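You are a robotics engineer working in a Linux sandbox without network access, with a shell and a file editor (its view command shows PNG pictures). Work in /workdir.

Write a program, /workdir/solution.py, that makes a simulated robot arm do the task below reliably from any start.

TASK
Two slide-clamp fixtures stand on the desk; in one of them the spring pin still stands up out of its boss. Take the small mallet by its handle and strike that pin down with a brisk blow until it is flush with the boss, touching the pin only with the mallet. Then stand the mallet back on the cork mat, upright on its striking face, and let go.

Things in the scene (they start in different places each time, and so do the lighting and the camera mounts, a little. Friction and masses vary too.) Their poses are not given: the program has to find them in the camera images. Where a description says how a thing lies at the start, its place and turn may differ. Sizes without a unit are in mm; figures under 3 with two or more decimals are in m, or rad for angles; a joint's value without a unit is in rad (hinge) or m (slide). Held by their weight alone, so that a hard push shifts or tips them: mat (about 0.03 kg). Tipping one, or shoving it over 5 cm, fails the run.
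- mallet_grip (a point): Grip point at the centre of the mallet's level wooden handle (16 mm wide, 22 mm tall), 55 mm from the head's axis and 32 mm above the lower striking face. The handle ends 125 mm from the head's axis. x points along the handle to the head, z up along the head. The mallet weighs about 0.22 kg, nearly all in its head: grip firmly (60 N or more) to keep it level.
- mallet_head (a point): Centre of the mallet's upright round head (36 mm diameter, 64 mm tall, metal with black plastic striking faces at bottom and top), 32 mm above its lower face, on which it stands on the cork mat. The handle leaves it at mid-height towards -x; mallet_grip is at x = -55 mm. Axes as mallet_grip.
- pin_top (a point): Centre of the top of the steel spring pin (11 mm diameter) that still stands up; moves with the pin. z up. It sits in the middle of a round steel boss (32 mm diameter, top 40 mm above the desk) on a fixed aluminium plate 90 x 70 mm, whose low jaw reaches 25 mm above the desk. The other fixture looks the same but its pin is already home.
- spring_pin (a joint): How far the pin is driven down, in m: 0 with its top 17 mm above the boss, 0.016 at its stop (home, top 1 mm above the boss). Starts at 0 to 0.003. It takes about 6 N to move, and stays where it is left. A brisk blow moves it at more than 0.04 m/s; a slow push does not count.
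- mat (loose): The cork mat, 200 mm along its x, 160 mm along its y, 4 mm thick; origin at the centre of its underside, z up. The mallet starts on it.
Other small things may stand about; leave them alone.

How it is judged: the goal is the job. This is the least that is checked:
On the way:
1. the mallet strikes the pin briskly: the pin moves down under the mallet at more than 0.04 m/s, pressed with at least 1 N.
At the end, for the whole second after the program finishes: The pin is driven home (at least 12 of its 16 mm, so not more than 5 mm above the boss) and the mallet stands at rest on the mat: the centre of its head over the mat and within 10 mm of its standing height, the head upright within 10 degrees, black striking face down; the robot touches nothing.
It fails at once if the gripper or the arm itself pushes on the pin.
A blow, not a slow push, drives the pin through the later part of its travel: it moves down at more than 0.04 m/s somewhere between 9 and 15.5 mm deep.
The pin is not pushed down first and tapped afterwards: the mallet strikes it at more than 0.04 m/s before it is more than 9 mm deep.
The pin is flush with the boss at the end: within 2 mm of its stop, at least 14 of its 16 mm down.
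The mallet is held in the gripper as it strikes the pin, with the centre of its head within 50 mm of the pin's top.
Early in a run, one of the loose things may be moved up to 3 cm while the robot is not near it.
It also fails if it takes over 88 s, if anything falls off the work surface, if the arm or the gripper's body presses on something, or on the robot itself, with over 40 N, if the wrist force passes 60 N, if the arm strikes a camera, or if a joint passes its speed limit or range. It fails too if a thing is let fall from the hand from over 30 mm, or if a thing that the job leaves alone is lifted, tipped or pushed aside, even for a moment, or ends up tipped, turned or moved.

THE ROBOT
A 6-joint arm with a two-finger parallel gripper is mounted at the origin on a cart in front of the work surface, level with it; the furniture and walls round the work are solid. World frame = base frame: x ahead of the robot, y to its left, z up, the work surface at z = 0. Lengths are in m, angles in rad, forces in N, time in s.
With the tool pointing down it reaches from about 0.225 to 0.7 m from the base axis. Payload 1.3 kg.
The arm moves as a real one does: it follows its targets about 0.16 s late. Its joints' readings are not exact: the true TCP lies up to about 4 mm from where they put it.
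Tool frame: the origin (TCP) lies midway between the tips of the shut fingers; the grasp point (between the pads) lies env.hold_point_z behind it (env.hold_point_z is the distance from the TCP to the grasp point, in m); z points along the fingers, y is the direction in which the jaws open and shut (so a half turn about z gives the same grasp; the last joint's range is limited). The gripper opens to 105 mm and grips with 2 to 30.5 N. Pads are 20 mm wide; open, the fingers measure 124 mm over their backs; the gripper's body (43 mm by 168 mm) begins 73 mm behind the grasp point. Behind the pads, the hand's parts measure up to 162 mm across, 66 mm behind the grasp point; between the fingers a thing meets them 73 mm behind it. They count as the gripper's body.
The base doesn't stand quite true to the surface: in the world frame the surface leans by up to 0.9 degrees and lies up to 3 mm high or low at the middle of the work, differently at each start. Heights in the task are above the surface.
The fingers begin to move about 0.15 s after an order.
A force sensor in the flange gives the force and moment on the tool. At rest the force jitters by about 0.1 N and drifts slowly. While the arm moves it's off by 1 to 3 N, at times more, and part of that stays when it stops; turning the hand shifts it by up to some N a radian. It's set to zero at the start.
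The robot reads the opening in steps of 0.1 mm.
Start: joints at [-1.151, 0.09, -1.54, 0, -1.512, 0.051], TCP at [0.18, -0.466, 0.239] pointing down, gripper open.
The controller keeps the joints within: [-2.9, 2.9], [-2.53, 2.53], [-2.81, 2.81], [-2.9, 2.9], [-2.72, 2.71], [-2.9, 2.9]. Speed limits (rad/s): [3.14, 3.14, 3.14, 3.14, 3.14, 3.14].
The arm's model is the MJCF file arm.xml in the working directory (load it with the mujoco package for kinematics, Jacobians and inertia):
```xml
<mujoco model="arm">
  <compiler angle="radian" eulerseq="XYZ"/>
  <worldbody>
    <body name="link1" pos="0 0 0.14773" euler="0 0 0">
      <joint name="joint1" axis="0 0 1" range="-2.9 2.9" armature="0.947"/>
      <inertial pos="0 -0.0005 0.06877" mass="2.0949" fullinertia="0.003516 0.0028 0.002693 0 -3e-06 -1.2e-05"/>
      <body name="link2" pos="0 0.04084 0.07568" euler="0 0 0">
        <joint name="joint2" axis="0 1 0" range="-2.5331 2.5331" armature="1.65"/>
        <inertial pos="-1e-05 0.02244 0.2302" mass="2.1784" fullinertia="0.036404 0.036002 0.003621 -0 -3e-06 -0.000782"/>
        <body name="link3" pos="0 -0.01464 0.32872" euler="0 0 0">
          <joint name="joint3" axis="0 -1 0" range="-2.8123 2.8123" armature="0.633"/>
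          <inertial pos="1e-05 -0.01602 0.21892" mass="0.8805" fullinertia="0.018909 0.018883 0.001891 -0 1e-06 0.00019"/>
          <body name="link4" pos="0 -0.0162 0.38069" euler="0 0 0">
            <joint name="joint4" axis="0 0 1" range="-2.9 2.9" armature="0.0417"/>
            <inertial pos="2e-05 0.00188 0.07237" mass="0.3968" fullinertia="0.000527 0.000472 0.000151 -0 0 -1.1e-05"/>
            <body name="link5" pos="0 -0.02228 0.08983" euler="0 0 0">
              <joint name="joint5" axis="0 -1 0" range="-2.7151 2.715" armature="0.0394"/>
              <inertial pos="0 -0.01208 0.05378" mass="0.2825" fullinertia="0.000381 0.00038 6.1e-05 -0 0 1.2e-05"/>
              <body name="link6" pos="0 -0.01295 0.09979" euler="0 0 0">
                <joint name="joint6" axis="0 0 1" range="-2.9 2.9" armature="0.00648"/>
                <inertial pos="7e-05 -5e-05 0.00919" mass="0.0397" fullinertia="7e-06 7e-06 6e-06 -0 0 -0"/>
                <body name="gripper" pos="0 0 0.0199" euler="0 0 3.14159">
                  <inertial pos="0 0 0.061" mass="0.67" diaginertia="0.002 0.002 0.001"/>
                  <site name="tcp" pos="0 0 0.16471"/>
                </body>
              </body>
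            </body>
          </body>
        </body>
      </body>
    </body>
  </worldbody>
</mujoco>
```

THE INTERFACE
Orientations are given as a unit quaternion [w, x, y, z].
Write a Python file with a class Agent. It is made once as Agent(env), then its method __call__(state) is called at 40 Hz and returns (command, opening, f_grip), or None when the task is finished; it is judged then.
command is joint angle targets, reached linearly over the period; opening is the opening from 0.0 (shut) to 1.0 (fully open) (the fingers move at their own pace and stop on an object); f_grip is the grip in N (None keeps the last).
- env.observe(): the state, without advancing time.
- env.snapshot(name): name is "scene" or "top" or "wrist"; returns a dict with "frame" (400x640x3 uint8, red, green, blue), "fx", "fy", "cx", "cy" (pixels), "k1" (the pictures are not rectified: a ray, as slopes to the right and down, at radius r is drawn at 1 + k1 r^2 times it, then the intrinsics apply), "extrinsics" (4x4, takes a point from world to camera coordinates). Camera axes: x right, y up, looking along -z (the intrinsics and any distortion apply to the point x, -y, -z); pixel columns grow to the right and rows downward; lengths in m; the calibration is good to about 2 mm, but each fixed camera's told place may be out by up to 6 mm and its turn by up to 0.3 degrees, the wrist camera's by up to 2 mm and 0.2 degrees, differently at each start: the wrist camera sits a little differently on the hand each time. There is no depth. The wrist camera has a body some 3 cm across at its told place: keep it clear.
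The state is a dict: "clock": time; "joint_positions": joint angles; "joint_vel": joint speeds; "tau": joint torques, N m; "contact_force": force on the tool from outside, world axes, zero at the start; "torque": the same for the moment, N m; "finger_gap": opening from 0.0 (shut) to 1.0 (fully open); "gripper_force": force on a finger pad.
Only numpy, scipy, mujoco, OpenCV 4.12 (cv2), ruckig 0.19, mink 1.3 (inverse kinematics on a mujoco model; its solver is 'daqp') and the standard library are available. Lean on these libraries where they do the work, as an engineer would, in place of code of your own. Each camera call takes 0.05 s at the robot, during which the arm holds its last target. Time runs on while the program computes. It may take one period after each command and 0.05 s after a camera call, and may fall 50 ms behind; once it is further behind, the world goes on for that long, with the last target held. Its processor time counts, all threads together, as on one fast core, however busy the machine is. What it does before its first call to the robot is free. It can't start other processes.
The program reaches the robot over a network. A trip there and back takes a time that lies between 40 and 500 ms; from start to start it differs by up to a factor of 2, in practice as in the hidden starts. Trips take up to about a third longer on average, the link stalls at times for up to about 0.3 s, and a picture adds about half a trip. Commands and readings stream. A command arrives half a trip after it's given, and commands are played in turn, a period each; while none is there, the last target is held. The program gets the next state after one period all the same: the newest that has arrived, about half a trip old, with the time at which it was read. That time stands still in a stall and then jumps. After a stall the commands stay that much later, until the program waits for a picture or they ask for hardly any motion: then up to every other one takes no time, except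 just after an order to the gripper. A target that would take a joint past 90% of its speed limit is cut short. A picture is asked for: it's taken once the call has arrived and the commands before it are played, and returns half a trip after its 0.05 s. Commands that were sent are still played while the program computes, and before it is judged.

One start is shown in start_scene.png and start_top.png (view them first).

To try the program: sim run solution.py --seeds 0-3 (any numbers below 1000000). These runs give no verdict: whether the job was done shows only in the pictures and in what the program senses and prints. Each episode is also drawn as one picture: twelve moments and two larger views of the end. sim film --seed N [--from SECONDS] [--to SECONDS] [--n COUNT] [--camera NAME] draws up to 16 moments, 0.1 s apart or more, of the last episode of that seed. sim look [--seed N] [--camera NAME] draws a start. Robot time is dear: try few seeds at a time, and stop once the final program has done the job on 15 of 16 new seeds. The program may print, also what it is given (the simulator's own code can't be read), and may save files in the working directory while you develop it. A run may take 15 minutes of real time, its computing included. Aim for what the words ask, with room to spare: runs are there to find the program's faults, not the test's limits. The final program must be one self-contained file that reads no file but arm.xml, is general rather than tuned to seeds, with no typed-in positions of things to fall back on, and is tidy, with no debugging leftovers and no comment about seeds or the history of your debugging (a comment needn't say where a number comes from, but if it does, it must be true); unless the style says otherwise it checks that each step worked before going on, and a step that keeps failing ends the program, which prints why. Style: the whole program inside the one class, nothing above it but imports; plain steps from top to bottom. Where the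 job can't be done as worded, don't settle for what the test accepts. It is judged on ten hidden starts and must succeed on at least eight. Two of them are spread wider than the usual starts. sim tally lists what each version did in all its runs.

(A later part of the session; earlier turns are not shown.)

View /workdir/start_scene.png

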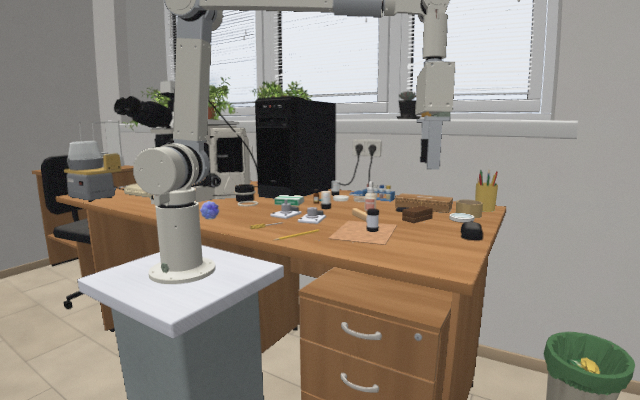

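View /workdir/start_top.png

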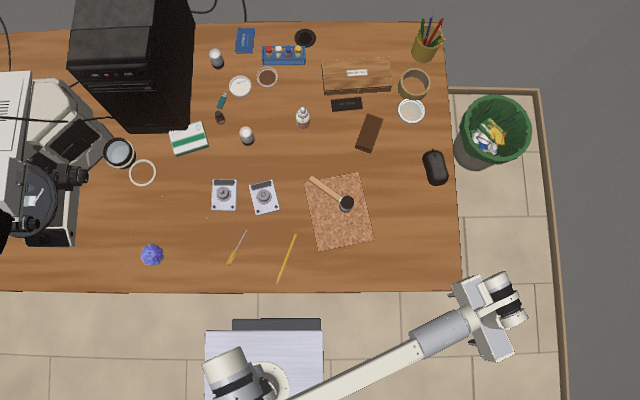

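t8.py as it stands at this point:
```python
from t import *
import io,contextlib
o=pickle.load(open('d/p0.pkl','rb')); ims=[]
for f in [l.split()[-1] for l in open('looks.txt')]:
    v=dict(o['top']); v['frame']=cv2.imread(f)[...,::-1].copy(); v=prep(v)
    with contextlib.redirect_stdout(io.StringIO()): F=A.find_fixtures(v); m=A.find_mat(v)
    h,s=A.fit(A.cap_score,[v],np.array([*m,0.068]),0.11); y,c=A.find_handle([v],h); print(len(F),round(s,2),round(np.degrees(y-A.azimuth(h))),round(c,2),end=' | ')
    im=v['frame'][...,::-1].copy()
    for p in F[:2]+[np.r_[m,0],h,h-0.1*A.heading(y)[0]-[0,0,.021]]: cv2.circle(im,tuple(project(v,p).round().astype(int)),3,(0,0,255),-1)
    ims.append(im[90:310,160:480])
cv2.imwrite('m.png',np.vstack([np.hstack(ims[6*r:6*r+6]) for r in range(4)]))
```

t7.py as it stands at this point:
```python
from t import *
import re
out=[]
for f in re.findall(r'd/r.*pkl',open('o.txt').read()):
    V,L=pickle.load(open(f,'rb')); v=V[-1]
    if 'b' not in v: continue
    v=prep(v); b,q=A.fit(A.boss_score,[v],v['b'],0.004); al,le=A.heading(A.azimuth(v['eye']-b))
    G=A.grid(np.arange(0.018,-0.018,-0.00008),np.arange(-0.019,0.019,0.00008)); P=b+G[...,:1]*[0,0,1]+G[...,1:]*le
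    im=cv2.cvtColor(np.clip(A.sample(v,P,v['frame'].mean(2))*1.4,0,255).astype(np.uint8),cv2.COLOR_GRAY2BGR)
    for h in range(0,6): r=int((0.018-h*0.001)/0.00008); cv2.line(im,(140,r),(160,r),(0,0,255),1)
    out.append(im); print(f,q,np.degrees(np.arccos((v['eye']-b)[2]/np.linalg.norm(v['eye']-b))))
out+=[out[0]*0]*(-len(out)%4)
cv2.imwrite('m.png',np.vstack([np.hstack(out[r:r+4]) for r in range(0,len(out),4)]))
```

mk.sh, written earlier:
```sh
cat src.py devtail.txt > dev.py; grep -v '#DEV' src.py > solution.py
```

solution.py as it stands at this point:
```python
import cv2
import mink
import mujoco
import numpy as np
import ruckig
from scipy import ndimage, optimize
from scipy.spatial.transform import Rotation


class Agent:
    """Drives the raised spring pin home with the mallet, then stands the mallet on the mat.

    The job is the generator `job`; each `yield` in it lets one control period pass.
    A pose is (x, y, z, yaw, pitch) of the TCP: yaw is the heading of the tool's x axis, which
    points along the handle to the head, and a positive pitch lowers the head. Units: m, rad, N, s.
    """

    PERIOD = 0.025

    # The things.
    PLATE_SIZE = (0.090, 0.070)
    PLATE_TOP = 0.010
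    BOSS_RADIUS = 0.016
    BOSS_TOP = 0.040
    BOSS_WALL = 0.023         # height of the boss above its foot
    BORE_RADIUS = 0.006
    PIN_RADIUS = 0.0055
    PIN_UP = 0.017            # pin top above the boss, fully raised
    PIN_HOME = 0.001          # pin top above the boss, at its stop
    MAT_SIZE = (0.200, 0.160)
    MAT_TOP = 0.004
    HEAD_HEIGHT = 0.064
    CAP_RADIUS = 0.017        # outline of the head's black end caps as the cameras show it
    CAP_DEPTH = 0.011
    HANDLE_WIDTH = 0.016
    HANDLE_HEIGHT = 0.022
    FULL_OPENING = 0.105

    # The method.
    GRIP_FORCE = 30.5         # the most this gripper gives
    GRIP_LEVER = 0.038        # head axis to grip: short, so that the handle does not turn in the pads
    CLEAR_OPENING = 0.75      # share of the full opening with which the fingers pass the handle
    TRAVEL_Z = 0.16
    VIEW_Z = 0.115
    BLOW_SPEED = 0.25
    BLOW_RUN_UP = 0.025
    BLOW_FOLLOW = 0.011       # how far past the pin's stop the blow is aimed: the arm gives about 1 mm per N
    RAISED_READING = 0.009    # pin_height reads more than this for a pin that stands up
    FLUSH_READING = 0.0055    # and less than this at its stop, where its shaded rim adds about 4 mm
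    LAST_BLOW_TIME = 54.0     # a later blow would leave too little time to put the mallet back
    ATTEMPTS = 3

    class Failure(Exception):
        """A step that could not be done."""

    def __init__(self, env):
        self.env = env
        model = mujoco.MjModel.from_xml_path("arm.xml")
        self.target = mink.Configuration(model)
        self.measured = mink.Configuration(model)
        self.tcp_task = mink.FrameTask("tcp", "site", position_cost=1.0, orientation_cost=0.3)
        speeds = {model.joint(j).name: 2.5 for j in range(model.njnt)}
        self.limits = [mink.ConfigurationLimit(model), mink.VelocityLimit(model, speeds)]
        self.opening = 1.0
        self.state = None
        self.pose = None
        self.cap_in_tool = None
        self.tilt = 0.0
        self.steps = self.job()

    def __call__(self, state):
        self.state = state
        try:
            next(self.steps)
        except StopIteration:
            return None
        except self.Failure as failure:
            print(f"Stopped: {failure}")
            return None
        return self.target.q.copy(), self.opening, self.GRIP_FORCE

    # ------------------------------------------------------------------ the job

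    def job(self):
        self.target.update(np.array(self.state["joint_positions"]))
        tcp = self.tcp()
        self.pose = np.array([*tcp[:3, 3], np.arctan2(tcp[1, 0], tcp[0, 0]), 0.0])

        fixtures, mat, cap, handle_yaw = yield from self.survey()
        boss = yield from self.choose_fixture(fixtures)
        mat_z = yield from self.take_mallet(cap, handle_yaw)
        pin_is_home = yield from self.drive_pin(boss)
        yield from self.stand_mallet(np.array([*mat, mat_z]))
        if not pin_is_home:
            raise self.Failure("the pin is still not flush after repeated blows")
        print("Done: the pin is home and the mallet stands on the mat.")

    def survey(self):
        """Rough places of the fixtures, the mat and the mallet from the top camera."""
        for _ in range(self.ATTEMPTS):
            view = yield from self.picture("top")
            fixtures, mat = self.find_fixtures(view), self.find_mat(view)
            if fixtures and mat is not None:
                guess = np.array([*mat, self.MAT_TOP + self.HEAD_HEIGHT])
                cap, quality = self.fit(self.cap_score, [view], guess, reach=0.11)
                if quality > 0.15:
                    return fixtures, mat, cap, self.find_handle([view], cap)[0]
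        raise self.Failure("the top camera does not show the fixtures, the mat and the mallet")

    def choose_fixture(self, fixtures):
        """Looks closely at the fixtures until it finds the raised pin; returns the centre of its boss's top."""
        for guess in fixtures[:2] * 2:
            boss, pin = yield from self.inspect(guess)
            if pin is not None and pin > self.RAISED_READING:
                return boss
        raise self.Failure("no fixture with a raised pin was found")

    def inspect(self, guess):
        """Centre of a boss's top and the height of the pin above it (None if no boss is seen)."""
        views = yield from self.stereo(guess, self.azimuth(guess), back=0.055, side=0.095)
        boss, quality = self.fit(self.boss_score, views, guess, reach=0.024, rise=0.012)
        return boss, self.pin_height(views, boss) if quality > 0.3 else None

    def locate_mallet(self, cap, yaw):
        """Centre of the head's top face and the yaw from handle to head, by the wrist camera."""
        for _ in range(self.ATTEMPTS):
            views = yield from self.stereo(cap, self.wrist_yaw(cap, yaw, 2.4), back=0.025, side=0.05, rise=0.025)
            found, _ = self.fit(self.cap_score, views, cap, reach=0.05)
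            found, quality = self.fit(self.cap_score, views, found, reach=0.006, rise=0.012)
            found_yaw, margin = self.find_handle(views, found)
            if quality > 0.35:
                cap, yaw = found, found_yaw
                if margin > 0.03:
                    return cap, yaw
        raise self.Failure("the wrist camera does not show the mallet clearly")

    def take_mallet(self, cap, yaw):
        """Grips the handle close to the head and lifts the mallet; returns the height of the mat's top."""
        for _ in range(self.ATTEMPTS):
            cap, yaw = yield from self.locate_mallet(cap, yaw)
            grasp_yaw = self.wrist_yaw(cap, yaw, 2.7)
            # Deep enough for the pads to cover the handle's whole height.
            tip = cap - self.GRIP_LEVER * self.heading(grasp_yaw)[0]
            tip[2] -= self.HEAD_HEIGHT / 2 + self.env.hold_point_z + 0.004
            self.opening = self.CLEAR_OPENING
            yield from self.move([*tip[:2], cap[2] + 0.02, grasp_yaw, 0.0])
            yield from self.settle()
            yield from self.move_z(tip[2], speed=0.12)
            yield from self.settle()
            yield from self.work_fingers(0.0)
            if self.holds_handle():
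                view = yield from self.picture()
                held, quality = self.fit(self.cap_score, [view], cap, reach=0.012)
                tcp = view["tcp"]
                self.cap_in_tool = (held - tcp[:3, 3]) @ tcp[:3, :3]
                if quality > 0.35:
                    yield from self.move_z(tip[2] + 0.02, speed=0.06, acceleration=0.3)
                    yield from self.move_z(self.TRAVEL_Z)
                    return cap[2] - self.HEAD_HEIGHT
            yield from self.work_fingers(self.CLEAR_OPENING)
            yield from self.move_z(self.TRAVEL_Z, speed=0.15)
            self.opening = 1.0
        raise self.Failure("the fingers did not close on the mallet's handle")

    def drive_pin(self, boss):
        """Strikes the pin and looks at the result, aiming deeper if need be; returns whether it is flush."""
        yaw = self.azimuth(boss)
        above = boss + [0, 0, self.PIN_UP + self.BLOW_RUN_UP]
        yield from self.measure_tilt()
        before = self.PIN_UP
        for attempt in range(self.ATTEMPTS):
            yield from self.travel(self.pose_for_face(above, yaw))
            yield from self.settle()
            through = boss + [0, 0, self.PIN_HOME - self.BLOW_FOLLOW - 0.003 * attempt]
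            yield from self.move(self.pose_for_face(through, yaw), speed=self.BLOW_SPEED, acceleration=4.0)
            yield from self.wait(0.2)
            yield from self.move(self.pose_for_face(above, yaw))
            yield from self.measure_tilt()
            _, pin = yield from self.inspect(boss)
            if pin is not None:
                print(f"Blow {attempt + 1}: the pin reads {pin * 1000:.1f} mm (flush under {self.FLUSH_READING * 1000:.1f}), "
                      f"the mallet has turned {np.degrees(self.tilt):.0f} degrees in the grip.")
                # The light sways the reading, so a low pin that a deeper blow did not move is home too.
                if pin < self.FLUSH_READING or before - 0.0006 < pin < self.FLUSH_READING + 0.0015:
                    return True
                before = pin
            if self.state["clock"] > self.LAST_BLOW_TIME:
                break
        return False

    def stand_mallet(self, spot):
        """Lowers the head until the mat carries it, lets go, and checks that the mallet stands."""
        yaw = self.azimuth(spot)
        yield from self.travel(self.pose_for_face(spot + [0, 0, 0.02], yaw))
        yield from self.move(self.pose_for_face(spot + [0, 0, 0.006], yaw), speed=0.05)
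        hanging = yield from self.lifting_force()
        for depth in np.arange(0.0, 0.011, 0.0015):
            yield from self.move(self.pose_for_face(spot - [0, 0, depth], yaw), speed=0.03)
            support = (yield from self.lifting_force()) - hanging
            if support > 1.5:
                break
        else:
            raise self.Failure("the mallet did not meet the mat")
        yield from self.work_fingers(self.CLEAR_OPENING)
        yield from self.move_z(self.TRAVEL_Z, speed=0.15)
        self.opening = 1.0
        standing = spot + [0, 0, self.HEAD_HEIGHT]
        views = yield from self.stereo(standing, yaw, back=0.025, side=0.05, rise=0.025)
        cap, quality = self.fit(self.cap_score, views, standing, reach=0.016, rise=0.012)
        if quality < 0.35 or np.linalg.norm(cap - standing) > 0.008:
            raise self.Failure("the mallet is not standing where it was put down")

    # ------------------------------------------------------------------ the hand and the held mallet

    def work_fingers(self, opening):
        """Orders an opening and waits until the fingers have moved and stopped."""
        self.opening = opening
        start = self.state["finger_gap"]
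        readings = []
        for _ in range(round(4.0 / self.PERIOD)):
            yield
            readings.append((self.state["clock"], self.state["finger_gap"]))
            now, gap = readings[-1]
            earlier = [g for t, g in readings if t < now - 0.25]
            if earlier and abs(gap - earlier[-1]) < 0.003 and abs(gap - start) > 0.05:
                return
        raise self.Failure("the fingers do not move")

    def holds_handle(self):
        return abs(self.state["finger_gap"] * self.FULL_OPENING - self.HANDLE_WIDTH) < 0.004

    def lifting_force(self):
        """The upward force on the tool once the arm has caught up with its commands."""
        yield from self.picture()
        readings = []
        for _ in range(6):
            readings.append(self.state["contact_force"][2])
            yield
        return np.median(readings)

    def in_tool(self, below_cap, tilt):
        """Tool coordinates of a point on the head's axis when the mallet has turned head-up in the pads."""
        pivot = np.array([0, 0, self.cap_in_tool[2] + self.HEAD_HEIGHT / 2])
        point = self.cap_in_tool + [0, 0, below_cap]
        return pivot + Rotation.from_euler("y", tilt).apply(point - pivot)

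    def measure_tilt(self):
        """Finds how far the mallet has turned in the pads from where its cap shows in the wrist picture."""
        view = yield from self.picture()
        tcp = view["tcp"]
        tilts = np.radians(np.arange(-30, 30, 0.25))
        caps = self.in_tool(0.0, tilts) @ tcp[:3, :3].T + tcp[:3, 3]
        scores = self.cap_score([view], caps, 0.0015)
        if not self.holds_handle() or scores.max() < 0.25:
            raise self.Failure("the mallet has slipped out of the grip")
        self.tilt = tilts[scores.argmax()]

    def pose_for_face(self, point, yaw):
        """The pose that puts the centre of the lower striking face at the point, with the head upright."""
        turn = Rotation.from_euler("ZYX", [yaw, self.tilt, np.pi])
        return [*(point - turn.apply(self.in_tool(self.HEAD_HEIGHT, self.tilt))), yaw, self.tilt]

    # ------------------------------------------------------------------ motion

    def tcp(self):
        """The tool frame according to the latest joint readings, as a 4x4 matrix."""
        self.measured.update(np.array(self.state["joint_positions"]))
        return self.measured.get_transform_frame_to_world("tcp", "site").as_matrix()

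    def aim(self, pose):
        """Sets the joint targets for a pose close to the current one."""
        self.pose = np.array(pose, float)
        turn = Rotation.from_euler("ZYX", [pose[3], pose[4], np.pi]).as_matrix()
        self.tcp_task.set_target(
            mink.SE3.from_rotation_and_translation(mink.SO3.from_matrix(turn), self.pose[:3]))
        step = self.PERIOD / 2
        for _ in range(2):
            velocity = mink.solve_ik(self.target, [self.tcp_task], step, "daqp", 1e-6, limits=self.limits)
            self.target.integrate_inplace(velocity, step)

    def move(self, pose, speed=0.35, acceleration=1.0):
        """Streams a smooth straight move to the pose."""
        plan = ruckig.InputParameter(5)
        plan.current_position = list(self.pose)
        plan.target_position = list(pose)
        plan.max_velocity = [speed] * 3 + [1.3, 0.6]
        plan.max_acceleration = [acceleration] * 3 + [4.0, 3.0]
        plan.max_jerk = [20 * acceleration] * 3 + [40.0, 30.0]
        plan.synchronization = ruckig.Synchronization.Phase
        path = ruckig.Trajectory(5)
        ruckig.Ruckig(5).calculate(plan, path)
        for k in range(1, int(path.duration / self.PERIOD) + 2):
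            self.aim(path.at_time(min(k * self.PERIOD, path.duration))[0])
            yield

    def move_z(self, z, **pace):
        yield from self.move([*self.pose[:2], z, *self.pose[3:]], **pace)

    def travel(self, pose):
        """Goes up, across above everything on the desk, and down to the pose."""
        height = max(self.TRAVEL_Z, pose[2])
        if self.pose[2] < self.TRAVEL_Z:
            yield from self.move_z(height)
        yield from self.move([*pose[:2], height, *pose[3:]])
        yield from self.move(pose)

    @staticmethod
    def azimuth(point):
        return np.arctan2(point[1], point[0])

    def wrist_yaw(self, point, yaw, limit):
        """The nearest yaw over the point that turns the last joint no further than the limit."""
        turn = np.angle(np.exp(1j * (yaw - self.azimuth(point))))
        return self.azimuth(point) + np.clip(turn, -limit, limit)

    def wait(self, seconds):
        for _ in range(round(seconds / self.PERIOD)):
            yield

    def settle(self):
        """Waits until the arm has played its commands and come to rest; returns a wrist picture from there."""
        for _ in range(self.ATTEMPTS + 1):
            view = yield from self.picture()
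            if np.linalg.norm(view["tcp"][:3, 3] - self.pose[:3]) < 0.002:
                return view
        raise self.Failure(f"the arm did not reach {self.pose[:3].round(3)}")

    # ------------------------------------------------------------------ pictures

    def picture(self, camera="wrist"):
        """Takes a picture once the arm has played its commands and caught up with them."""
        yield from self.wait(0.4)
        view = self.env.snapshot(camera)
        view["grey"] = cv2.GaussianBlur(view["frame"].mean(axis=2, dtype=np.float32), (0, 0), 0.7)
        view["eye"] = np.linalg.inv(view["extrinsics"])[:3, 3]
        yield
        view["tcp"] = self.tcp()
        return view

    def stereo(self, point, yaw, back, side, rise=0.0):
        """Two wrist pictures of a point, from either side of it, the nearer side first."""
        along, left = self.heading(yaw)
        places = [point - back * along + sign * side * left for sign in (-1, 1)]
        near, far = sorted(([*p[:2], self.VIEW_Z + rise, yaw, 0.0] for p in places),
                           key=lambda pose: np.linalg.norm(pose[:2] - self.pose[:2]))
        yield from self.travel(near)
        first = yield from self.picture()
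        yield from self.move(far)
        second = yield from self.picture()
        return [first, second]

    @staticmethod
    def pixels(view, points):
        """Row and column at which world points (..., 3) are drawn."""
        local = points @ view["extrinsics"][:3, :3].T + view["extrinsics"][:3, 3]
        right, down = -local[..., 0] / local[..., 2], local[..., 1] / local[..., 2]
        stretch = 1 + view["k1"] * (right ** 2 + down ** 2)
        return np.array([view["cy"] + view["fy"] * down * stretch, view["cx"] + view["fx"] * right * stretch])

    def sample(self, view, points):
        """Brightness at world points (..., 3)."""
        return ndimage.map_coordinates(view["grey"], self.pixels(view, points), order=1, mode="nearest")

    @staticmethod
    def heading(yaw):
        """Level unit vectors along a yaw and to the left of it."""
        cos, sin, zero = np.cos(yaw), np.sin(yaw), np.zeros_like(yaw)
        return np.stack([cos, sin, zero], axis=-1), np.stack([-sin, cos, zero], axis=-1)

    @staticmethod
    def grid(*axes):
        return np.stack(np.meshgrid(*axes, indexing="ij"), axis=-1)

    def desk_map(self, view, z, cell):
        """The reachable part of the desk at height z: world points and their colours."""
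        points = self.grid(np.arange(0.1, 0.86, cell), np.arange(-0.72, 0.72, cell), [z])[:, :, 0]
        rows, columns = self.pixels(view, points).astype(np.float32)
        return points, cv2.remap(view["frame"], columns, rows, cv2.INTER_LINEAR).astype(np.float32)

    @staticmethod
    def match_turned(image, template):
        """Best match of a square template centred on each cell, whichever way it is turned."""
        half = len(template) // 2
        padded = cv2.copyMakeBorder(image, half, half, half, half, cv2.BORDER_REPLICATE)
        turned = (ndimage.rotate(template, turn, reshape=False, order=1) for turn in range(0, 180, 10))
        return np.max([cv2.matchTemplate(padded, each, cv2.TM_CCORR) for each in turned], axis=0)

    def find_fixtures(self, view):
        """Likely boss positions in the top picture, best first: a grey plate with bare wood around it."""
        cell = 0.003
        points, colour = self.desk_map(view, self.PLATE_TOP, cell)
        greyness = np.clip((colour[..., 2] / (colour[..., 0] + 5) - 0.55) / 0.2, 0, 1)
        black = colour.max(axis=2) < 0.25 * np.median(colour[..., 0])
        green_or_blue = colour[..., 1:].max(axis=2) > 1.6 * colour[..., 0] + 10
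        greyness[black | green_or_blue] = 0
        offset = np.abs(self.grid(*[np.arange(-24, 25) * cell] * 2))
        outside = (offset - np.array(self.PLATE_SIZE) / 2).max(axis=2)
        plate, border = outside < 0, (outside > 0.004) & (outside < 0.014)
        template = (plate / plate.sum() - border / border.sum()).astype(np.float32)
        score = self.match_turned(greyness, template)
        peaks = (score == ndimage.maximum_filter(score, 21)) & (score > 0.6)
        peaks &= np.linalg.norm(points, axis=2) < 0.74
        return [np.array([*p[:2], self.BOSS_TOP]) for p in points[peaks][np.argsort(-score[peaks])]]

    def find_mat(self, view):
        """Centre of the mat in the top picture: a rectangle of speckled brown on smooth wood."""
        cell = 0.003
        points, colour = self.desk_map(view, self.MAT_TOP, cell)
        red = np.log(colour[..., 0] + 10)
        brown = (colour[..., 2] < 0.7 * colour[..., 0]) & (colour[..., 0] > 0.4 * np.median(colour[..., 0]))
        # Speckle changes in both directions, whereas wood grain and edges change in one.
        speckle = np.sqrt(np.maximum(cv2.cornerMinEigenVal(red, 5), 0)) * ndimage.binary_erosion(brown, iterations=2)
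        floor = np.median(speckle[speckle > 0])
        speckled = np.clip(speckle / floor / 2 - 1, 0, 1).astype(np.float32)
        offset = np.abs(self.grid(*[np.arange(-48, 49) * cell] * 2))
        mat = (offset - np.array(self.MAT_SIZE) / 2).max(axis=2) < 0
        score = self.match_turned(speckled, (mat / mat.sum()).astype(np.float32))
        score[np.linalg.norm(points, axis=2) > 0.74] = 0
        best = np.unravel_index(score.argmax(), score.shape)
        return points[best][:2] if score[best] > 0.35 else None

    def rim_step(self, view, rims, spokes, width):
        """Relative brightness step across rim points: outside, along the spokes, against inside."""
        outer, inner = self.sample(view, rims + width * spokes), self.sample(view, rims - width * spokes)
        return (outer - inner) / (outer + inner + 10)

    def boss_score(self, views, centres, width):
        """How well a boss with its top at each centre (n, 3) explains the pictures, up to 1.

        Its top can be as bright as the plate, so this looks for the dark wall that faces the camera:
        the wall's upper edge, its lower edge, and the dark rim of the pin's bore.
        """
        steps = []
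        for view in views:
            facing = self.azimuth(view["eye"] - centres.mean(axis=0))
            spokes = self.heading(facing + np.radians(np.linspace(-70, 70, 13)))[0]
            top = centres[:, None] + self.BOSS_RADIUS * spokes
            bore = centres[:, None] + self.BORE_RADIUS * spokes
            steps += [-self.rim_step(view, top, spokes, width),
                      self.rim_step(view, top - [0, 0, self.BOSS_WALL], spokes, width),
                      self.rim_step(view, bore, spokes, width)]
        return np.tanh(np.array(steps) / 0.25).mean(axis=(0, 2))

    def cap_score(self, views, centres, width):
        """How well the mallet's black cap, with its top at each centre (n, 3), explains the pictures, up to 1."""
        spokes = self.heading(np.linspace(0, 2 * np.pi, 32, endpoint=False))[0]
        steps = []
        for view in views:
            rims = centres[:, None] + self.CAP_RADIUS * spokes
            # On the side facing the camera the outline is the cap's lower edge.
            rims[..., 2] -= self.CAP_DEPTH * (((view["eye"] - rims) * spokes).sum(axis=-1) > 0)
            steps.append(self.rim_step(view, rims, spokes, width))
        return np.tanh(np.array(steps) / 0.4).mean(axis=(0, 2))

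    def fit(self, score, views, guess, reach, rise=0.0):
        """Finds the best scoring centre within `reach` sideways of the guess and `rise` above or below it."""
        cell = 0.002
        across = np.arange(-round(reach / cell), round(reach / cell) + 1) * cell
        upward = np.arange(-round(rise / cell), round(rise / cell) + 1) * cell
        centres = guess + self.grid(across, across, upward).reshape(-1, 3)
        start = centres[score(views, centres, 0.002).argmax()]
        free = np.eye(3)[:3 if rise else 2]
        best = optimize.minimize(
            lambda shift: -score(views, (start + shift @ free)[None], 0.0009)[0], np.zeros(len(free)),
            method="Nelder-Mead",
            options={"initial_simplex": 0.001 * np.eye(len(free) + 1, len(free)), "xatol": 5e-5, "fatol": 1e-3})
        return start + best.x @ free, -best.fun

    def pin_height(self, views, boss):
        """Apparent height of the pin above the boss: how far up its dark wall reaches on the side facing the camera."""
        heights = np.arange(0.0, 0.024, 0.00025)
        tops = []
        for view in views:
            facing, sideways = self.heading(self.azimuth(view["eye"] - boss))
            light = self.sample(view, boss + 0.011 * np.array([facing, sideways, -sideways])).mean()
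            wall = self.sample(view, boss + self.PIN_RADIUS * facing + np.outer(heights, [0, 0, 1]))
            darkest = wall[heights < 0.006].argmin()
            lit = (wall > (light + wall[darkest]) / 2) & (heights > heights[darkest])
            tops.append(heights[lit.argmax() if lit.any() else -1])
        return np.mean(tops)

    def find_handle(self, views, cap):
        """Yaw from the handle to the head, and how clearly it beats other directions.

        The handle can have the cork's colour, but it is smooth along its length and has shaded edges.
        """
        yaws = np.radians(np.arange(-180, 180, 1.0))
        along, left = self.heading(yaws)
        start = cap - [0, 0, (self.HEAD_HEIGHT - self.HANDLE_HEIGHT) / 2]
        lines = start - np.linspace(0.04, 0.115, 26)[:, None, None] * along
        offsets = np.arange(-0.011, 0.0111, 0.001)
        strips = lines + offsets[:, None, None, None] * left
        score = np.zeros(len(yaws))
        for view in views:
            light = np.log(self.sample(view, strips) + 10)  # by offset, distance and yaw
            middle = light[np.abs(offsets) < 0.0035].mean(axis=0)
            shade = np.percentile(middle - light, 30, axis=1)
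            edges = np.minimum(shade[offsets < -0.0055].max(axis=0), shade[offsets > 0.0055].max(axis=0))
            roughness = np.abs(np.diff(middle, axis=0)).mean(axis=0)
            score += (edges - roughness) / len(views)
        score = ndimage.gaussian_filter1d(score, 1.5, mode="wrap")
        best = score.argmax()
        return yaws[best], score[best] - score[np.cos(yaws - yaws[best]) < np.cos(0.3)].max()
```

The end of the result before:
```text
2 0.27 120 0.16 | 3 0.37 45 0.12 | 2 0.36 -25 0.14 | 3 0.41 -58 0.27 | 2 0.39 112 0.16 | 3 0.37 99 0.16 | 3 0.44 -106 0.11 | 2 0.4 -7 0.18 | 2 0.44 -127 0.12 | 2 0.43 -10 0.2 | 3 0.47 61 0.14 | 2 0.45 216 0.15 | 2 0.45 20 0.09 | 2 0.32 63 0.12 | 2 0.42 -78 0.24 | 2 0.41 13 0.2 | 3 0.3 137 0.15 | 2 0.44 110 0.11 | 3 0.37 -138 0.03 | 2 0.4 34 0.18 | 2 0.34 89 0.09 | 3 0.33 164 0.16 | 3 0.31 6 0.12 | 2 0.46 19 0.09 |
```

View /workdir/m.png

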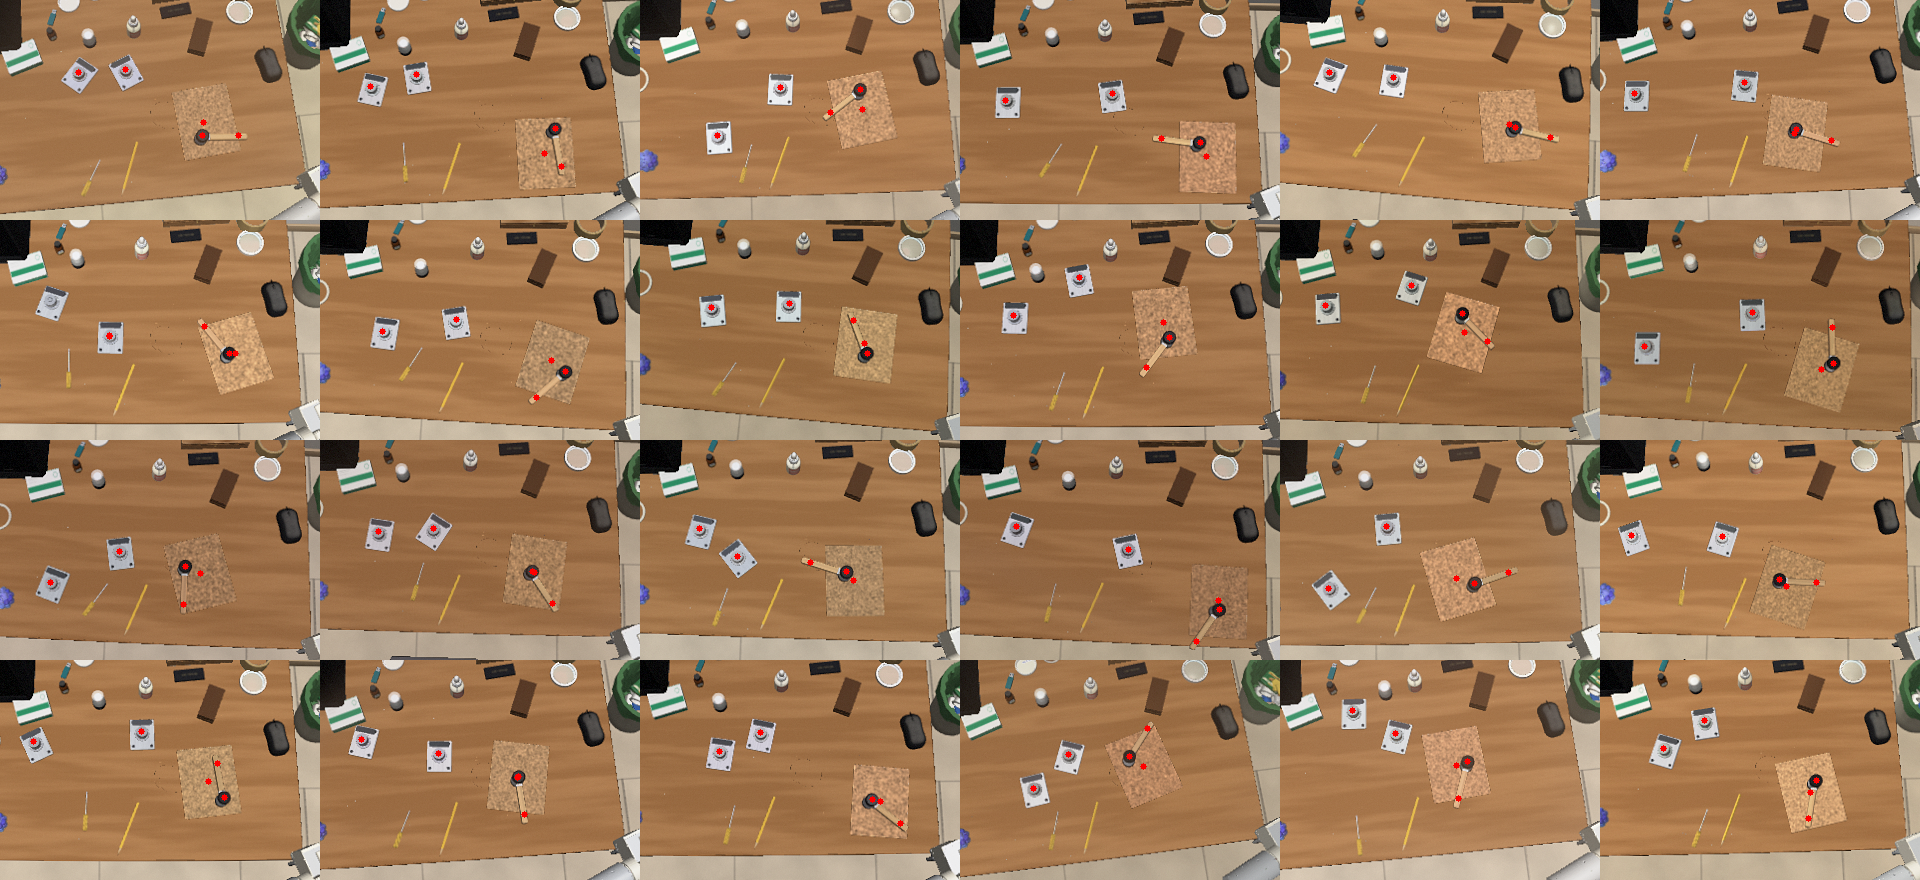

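```bash
cd /workdir; python - <<'E'
s=open('src.py').read()
def rep(a,b):
    global s
    assert a in s,a
    s=s.replace(a,b)
def between(a,b,new):
    global s
    i=s.index(a); j=s.index(b,i) if b else len(s); s=s[:i]+new+s[j:]
between("        peaks = (score","    def find_mat",'''        score[np.linalg.norm(points, axis=2) > self.REACH] = 0
        fixtures = []
        while score.max() > 0.6 and len(fixtures) < 2:
            best = points[np.unravel_index(score.argmax(), score.shape)]
            fixtures.append(np.array([*best[:2], self.BOSS_TOP]))
            score[np.linalg.norm(points - best, axis=2) < 0.06] = 0
        return fixtures

''')
rep("> 0.74] = 0","> self.REACH] = 0")
rep("    TRAVEL_Z =","    REACH = 0.74              # things further from the base are not looked for\n    TRAVEL_Z =")
rep("fixtures[:2] * 2","fixtures * 2")
rep("Likely boss positions in the top picture, best first: a grey plate with bare wood around it.","Rough boss positions of the two fixtures in the top picture: grey plates with bare wood around them.")
rep("come to rest; returns a wrist picture from there.","its readings show it at the target.");rep("< 0.002:\n                return view","< 0.002:\n                return")
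rep('''        """Takes a picture once the arm has played its commands and caught up with them."""''','''        """Takes a picture once the arm has caught up with its commands.

        The camera call returns only after they are played, so this also waits out the network's delay.
        """''')
between('                print(f"Blow','                # The light','''                print(f"Blow {attempt + 1}: the pin reads {pin * 1000:.1f} mm, "
                      f"the mallet has turned {np.degrees(self.tilt):.0f} degrees in the grip.")
''')
rep("0)) * ndimage.binary_erosion(brown, iterations=2)","0))\n        speckle *= ndimage.binary_erosion(brown, iterations=2)")
rep("how far up its dark wall reaches on the side facing the camera.","how far up its dark wall reaches in the pictures.")
rep("Goes up, across above everything on the desk, and down to the pose.","Goes up, across above the small things on the desk, and down to the pose.")
rep("    def work_fingers","    def work_fingers")
rep("            # Deep enough for the pads to cover the handle's whole height.\n            tip = cap - self.GRIP_LEVER * self.heading(grasp_yaw)[0]\n","            # If the wrist cannot turn far enough, the closing fingers swing the handle round the head.\n            tip = cap - self.GRIP_LEVER * self.heading(grasp_yaw)[0]\n            # Deep enough for the pads to cover the handle's whole height.\n")
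open('src.py','w').write(s)
E
sh mk.sh; python t8.py; echo; sim run dev.py --seeds 106,118,121,122 | tee o.txt; python t7.py
```

View /workdir/m.png

```text
2 0.27 120 0.16 | 2 0.37 45 0.12 | 2 0.36 -25 0.14 | 2 0.41 -58 0.27 | 2 0.39 112 0.16 | 2 0.37 99 0.16 | 2 0.44 -106 0.11 | 2 0.4 -7 0.18 | 2 0.44 -127 0.12 | 2 0.43 -10 0.2 | 2 0.47 61 0.14 | 2 0.45 216 0.15 | 2 0.45 20 0.09 | 2 0.32 63 0.12 | 2 0.42 -78 0.24 | 2 0.41 13 0.2 | 2 0.3 137 0.15 | 2 0.44 110 0.11 | 2 0.37 -138 0.03 | 2 0.4 34 0.18 | 2 0.34 89 0.09 | 2 0.33 164 0.16 | 2 0.31 6 0.12 | 2 0.46 19 0.09 | 
seed 106: ran (48.41 s, 0.23 s of it while the program computed)
  peaks (forces smoothed over 0.04 s; joint_speed as a share of its limit): {'wrist_N': 16.7, 'joint_speed': 0.36}
  printed:
    mat [ 0.442 -0.375  0.004] 0.91640186
    boss 6.0 [ 0.4887 -0.0246  0.0423] 0.54 0.0161
    mallet 11.9 [ 0.4271 -0.3472  0.068 ] -2.478 [ 0.4314 -0.3429  0.0659] 0.59 -2.478 0.187
    grip 15.817961165048546 30.324618816375732
    held [ 0.4299 -0.3423  0.0659] 0.7271386384963989 [ 0.0388  0.0015 -0.0477]
    tilt 19.8 0.0 0.73
    tilt 25.6 4.0 0.69
    boss 30.4 [ 0.4887 -0.0244  0.0415] 0.5 0.0052
    Blow 1: the pin reads 5.2 mm, the mallet has turned 4 degrees in the grip.
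    place 0.0 0.07 0.0
    place 0.0015 7.02 0.001
    Done: the pin is home and the mallet stands on the mat.
    d/r063b8578.pkl
    blow: Fpeak 17.3 low 0.0548 h:v 24:0.22 19:0.22 14:0.19 9:0.16 5:0.12 2:0.06
seed 118: ran (45.8 s, 0.16 s of it while the program computed)
  peaks (forces smoothed over 0.04 s; joint_speed as a share of its limit): {'wrist_N': 12.67, 'joint_speed': 0.4}
  printed:
    mat [ 0.469 -0.285  0.004] 0.92778385
    boss 5.7 [ 0.6118 -0.1006  0.0407] 0.64 0.015
    mallet 11.9 [ 0.4147 -0.3196  0.068 ] -3.019 [ 0.4186 -0.3207  0.0634] 0.82 -3.019 0.06
    grip 15.817961165048546 30.41774868965149
    held [ 0.4177 -0.3203  0.0634] 0.8441977500915527 [ 0.039   0.0005 -0.0474]
    tilt 19.3 -1.0 0.85
    tilt 25.4 1.75 0.82
    boss 30.1 [ 0.6119 -0.1006  0.0395] 0.55 0.0051
    Blow 1: the pin reads 5.1 mm, the mallet has turned 2 degrees in the grip.
    place 0.0 7.37 0.0006
    Done: the pin is home and the mallet stands on the mat.
    d/r05da1a37.pkl
    blow: Fpeak 15.6 low 0.0533 h:v 22:0.20 17:0.20 12:0.17 8:0.15 5:0.12 2:0.09
seed 121: ran (60.5 s, 0.16 s of it while the program computed)
  peaks (forces smoothed over 0.04 s; joint_speed as a share of its limit): {'wrist_N': 15.59, 'joint_speed': 0.61}
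  printed:
    mat [ 0.496 -0.237  0.004] 0.9245721
    boss 5.8 [ 0.5544 -0.0269  0.0411] 0.53 0.0039
    boss 10.4 [0.4705 0.0821 0.0425] 0.64 0.0169
    mallet 15.8 [ 0.5125 -0.1971  0.068 ] 2.461 [ 0.5221 -0.1903  0.0671] 0.82 -1.518 0.007
    mallet 22.3 [ 0.5221 -0.1903  0.0671] -1.518 [ 0.517  -0.1923  0.0673] 0.84 2.461 0.182
    grip 15.817961165048546 30.1545649766922
    held [ 0.5193 -0.1903  0.0673] 0.8825588226318359 [ 0.038   0.003  -0.0474]
    tilt 32.8 0.25 0.87
    tilt 38.5 4.25 0.85
    boss 43.1 [0.4705 0.0821 0.0419] 0.61 0.0049
    Blow 1: the pin reads 4.9 mm, the mallet has turned 4 degrees in the grip.
    place 0.0 1.02 0.0
    place 0.0015 7.4 0.001
    Done: the pin is home and the mallet stands on the mat.
    d/r05a96aa6.pkl
    blow: Fpeak 16.8 low 0.055 h:v 25:0.21 16:0.20 13:0.18 8:0.15 4:0.11
seed 122: ran (46.98 s, 0.23 s of it while the program computed)
  peaks (forces smoothed over 0.04 s; joint_speed as a share of its limit): {'wrist_N': 11.09, 'joint_speed': 0.42}
  printed:
    mat [ 0.484 -0.204  0.004] 0.95227635
    boss 5.4 [ 0.5915 -0.046   0.0392] 0.48 0.0042
    boss 9.8 [0.6721 0.0709 0.0403] 0.65 0.0145
    mallet 14.4 [ 0.4747 -0.2298  0.068 ] -0.367 [ 0.4854 -0.2312  0.0661] 0.82 -0.367 0.171
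    grip 15.817961165048546 30.260125994682312
    held [ 0.4847 -0.2322  0.0661] 0.8359624147415161 [ 0.0376  0.0012 -0.0474]
    tilt 21.5 0.25 0.84
    tilt 26.0 1.5 0.83
    boss 30.4 [0.672  0.0711 0.0391] 0.55 0.0048
    Blow 1: the pin reads 4.8 mm, the mallet has turned 2 degrees in the grip.
    place 0.0 -0.07 -0.0001
    place 0.0015 7.11 0.001
    Done: the pin is home and the mallet stands on the mat.
    d/r0620be2c.pkl
    blow: Fpeak 14.6 low 0.0532 h:v 22:0.21 18:0.21 14:0.18 10:0.16 6:0.13 3:0.10
seed 106 drawn, picture: /workdir/pics/film_19_106.png
seed 118 drawn, picture: /workdir/pics/film_19_118.png
seed 121 drawn, picture: /workdir/pics/film_19_121.png
seed 122 drawn, picture: /workdir/pics/film_19_122.png
4 run
Traceback (most recent call last):
  File "/workdir/t7.py", line 9, in <module>
    im=cv2.cvtColor(np.clip(A.sample(v,P,v['frame'].mean(2))*1.4,0,255).astype(np.uint8),cv2.COLOR_GRAY2BGR)
                            ~~~~~~~~^^^^^^^^^^^^^^^^^^^^^^^^
TypeError: Agent.sample() takes 3 positional arguments but 4 were given
```

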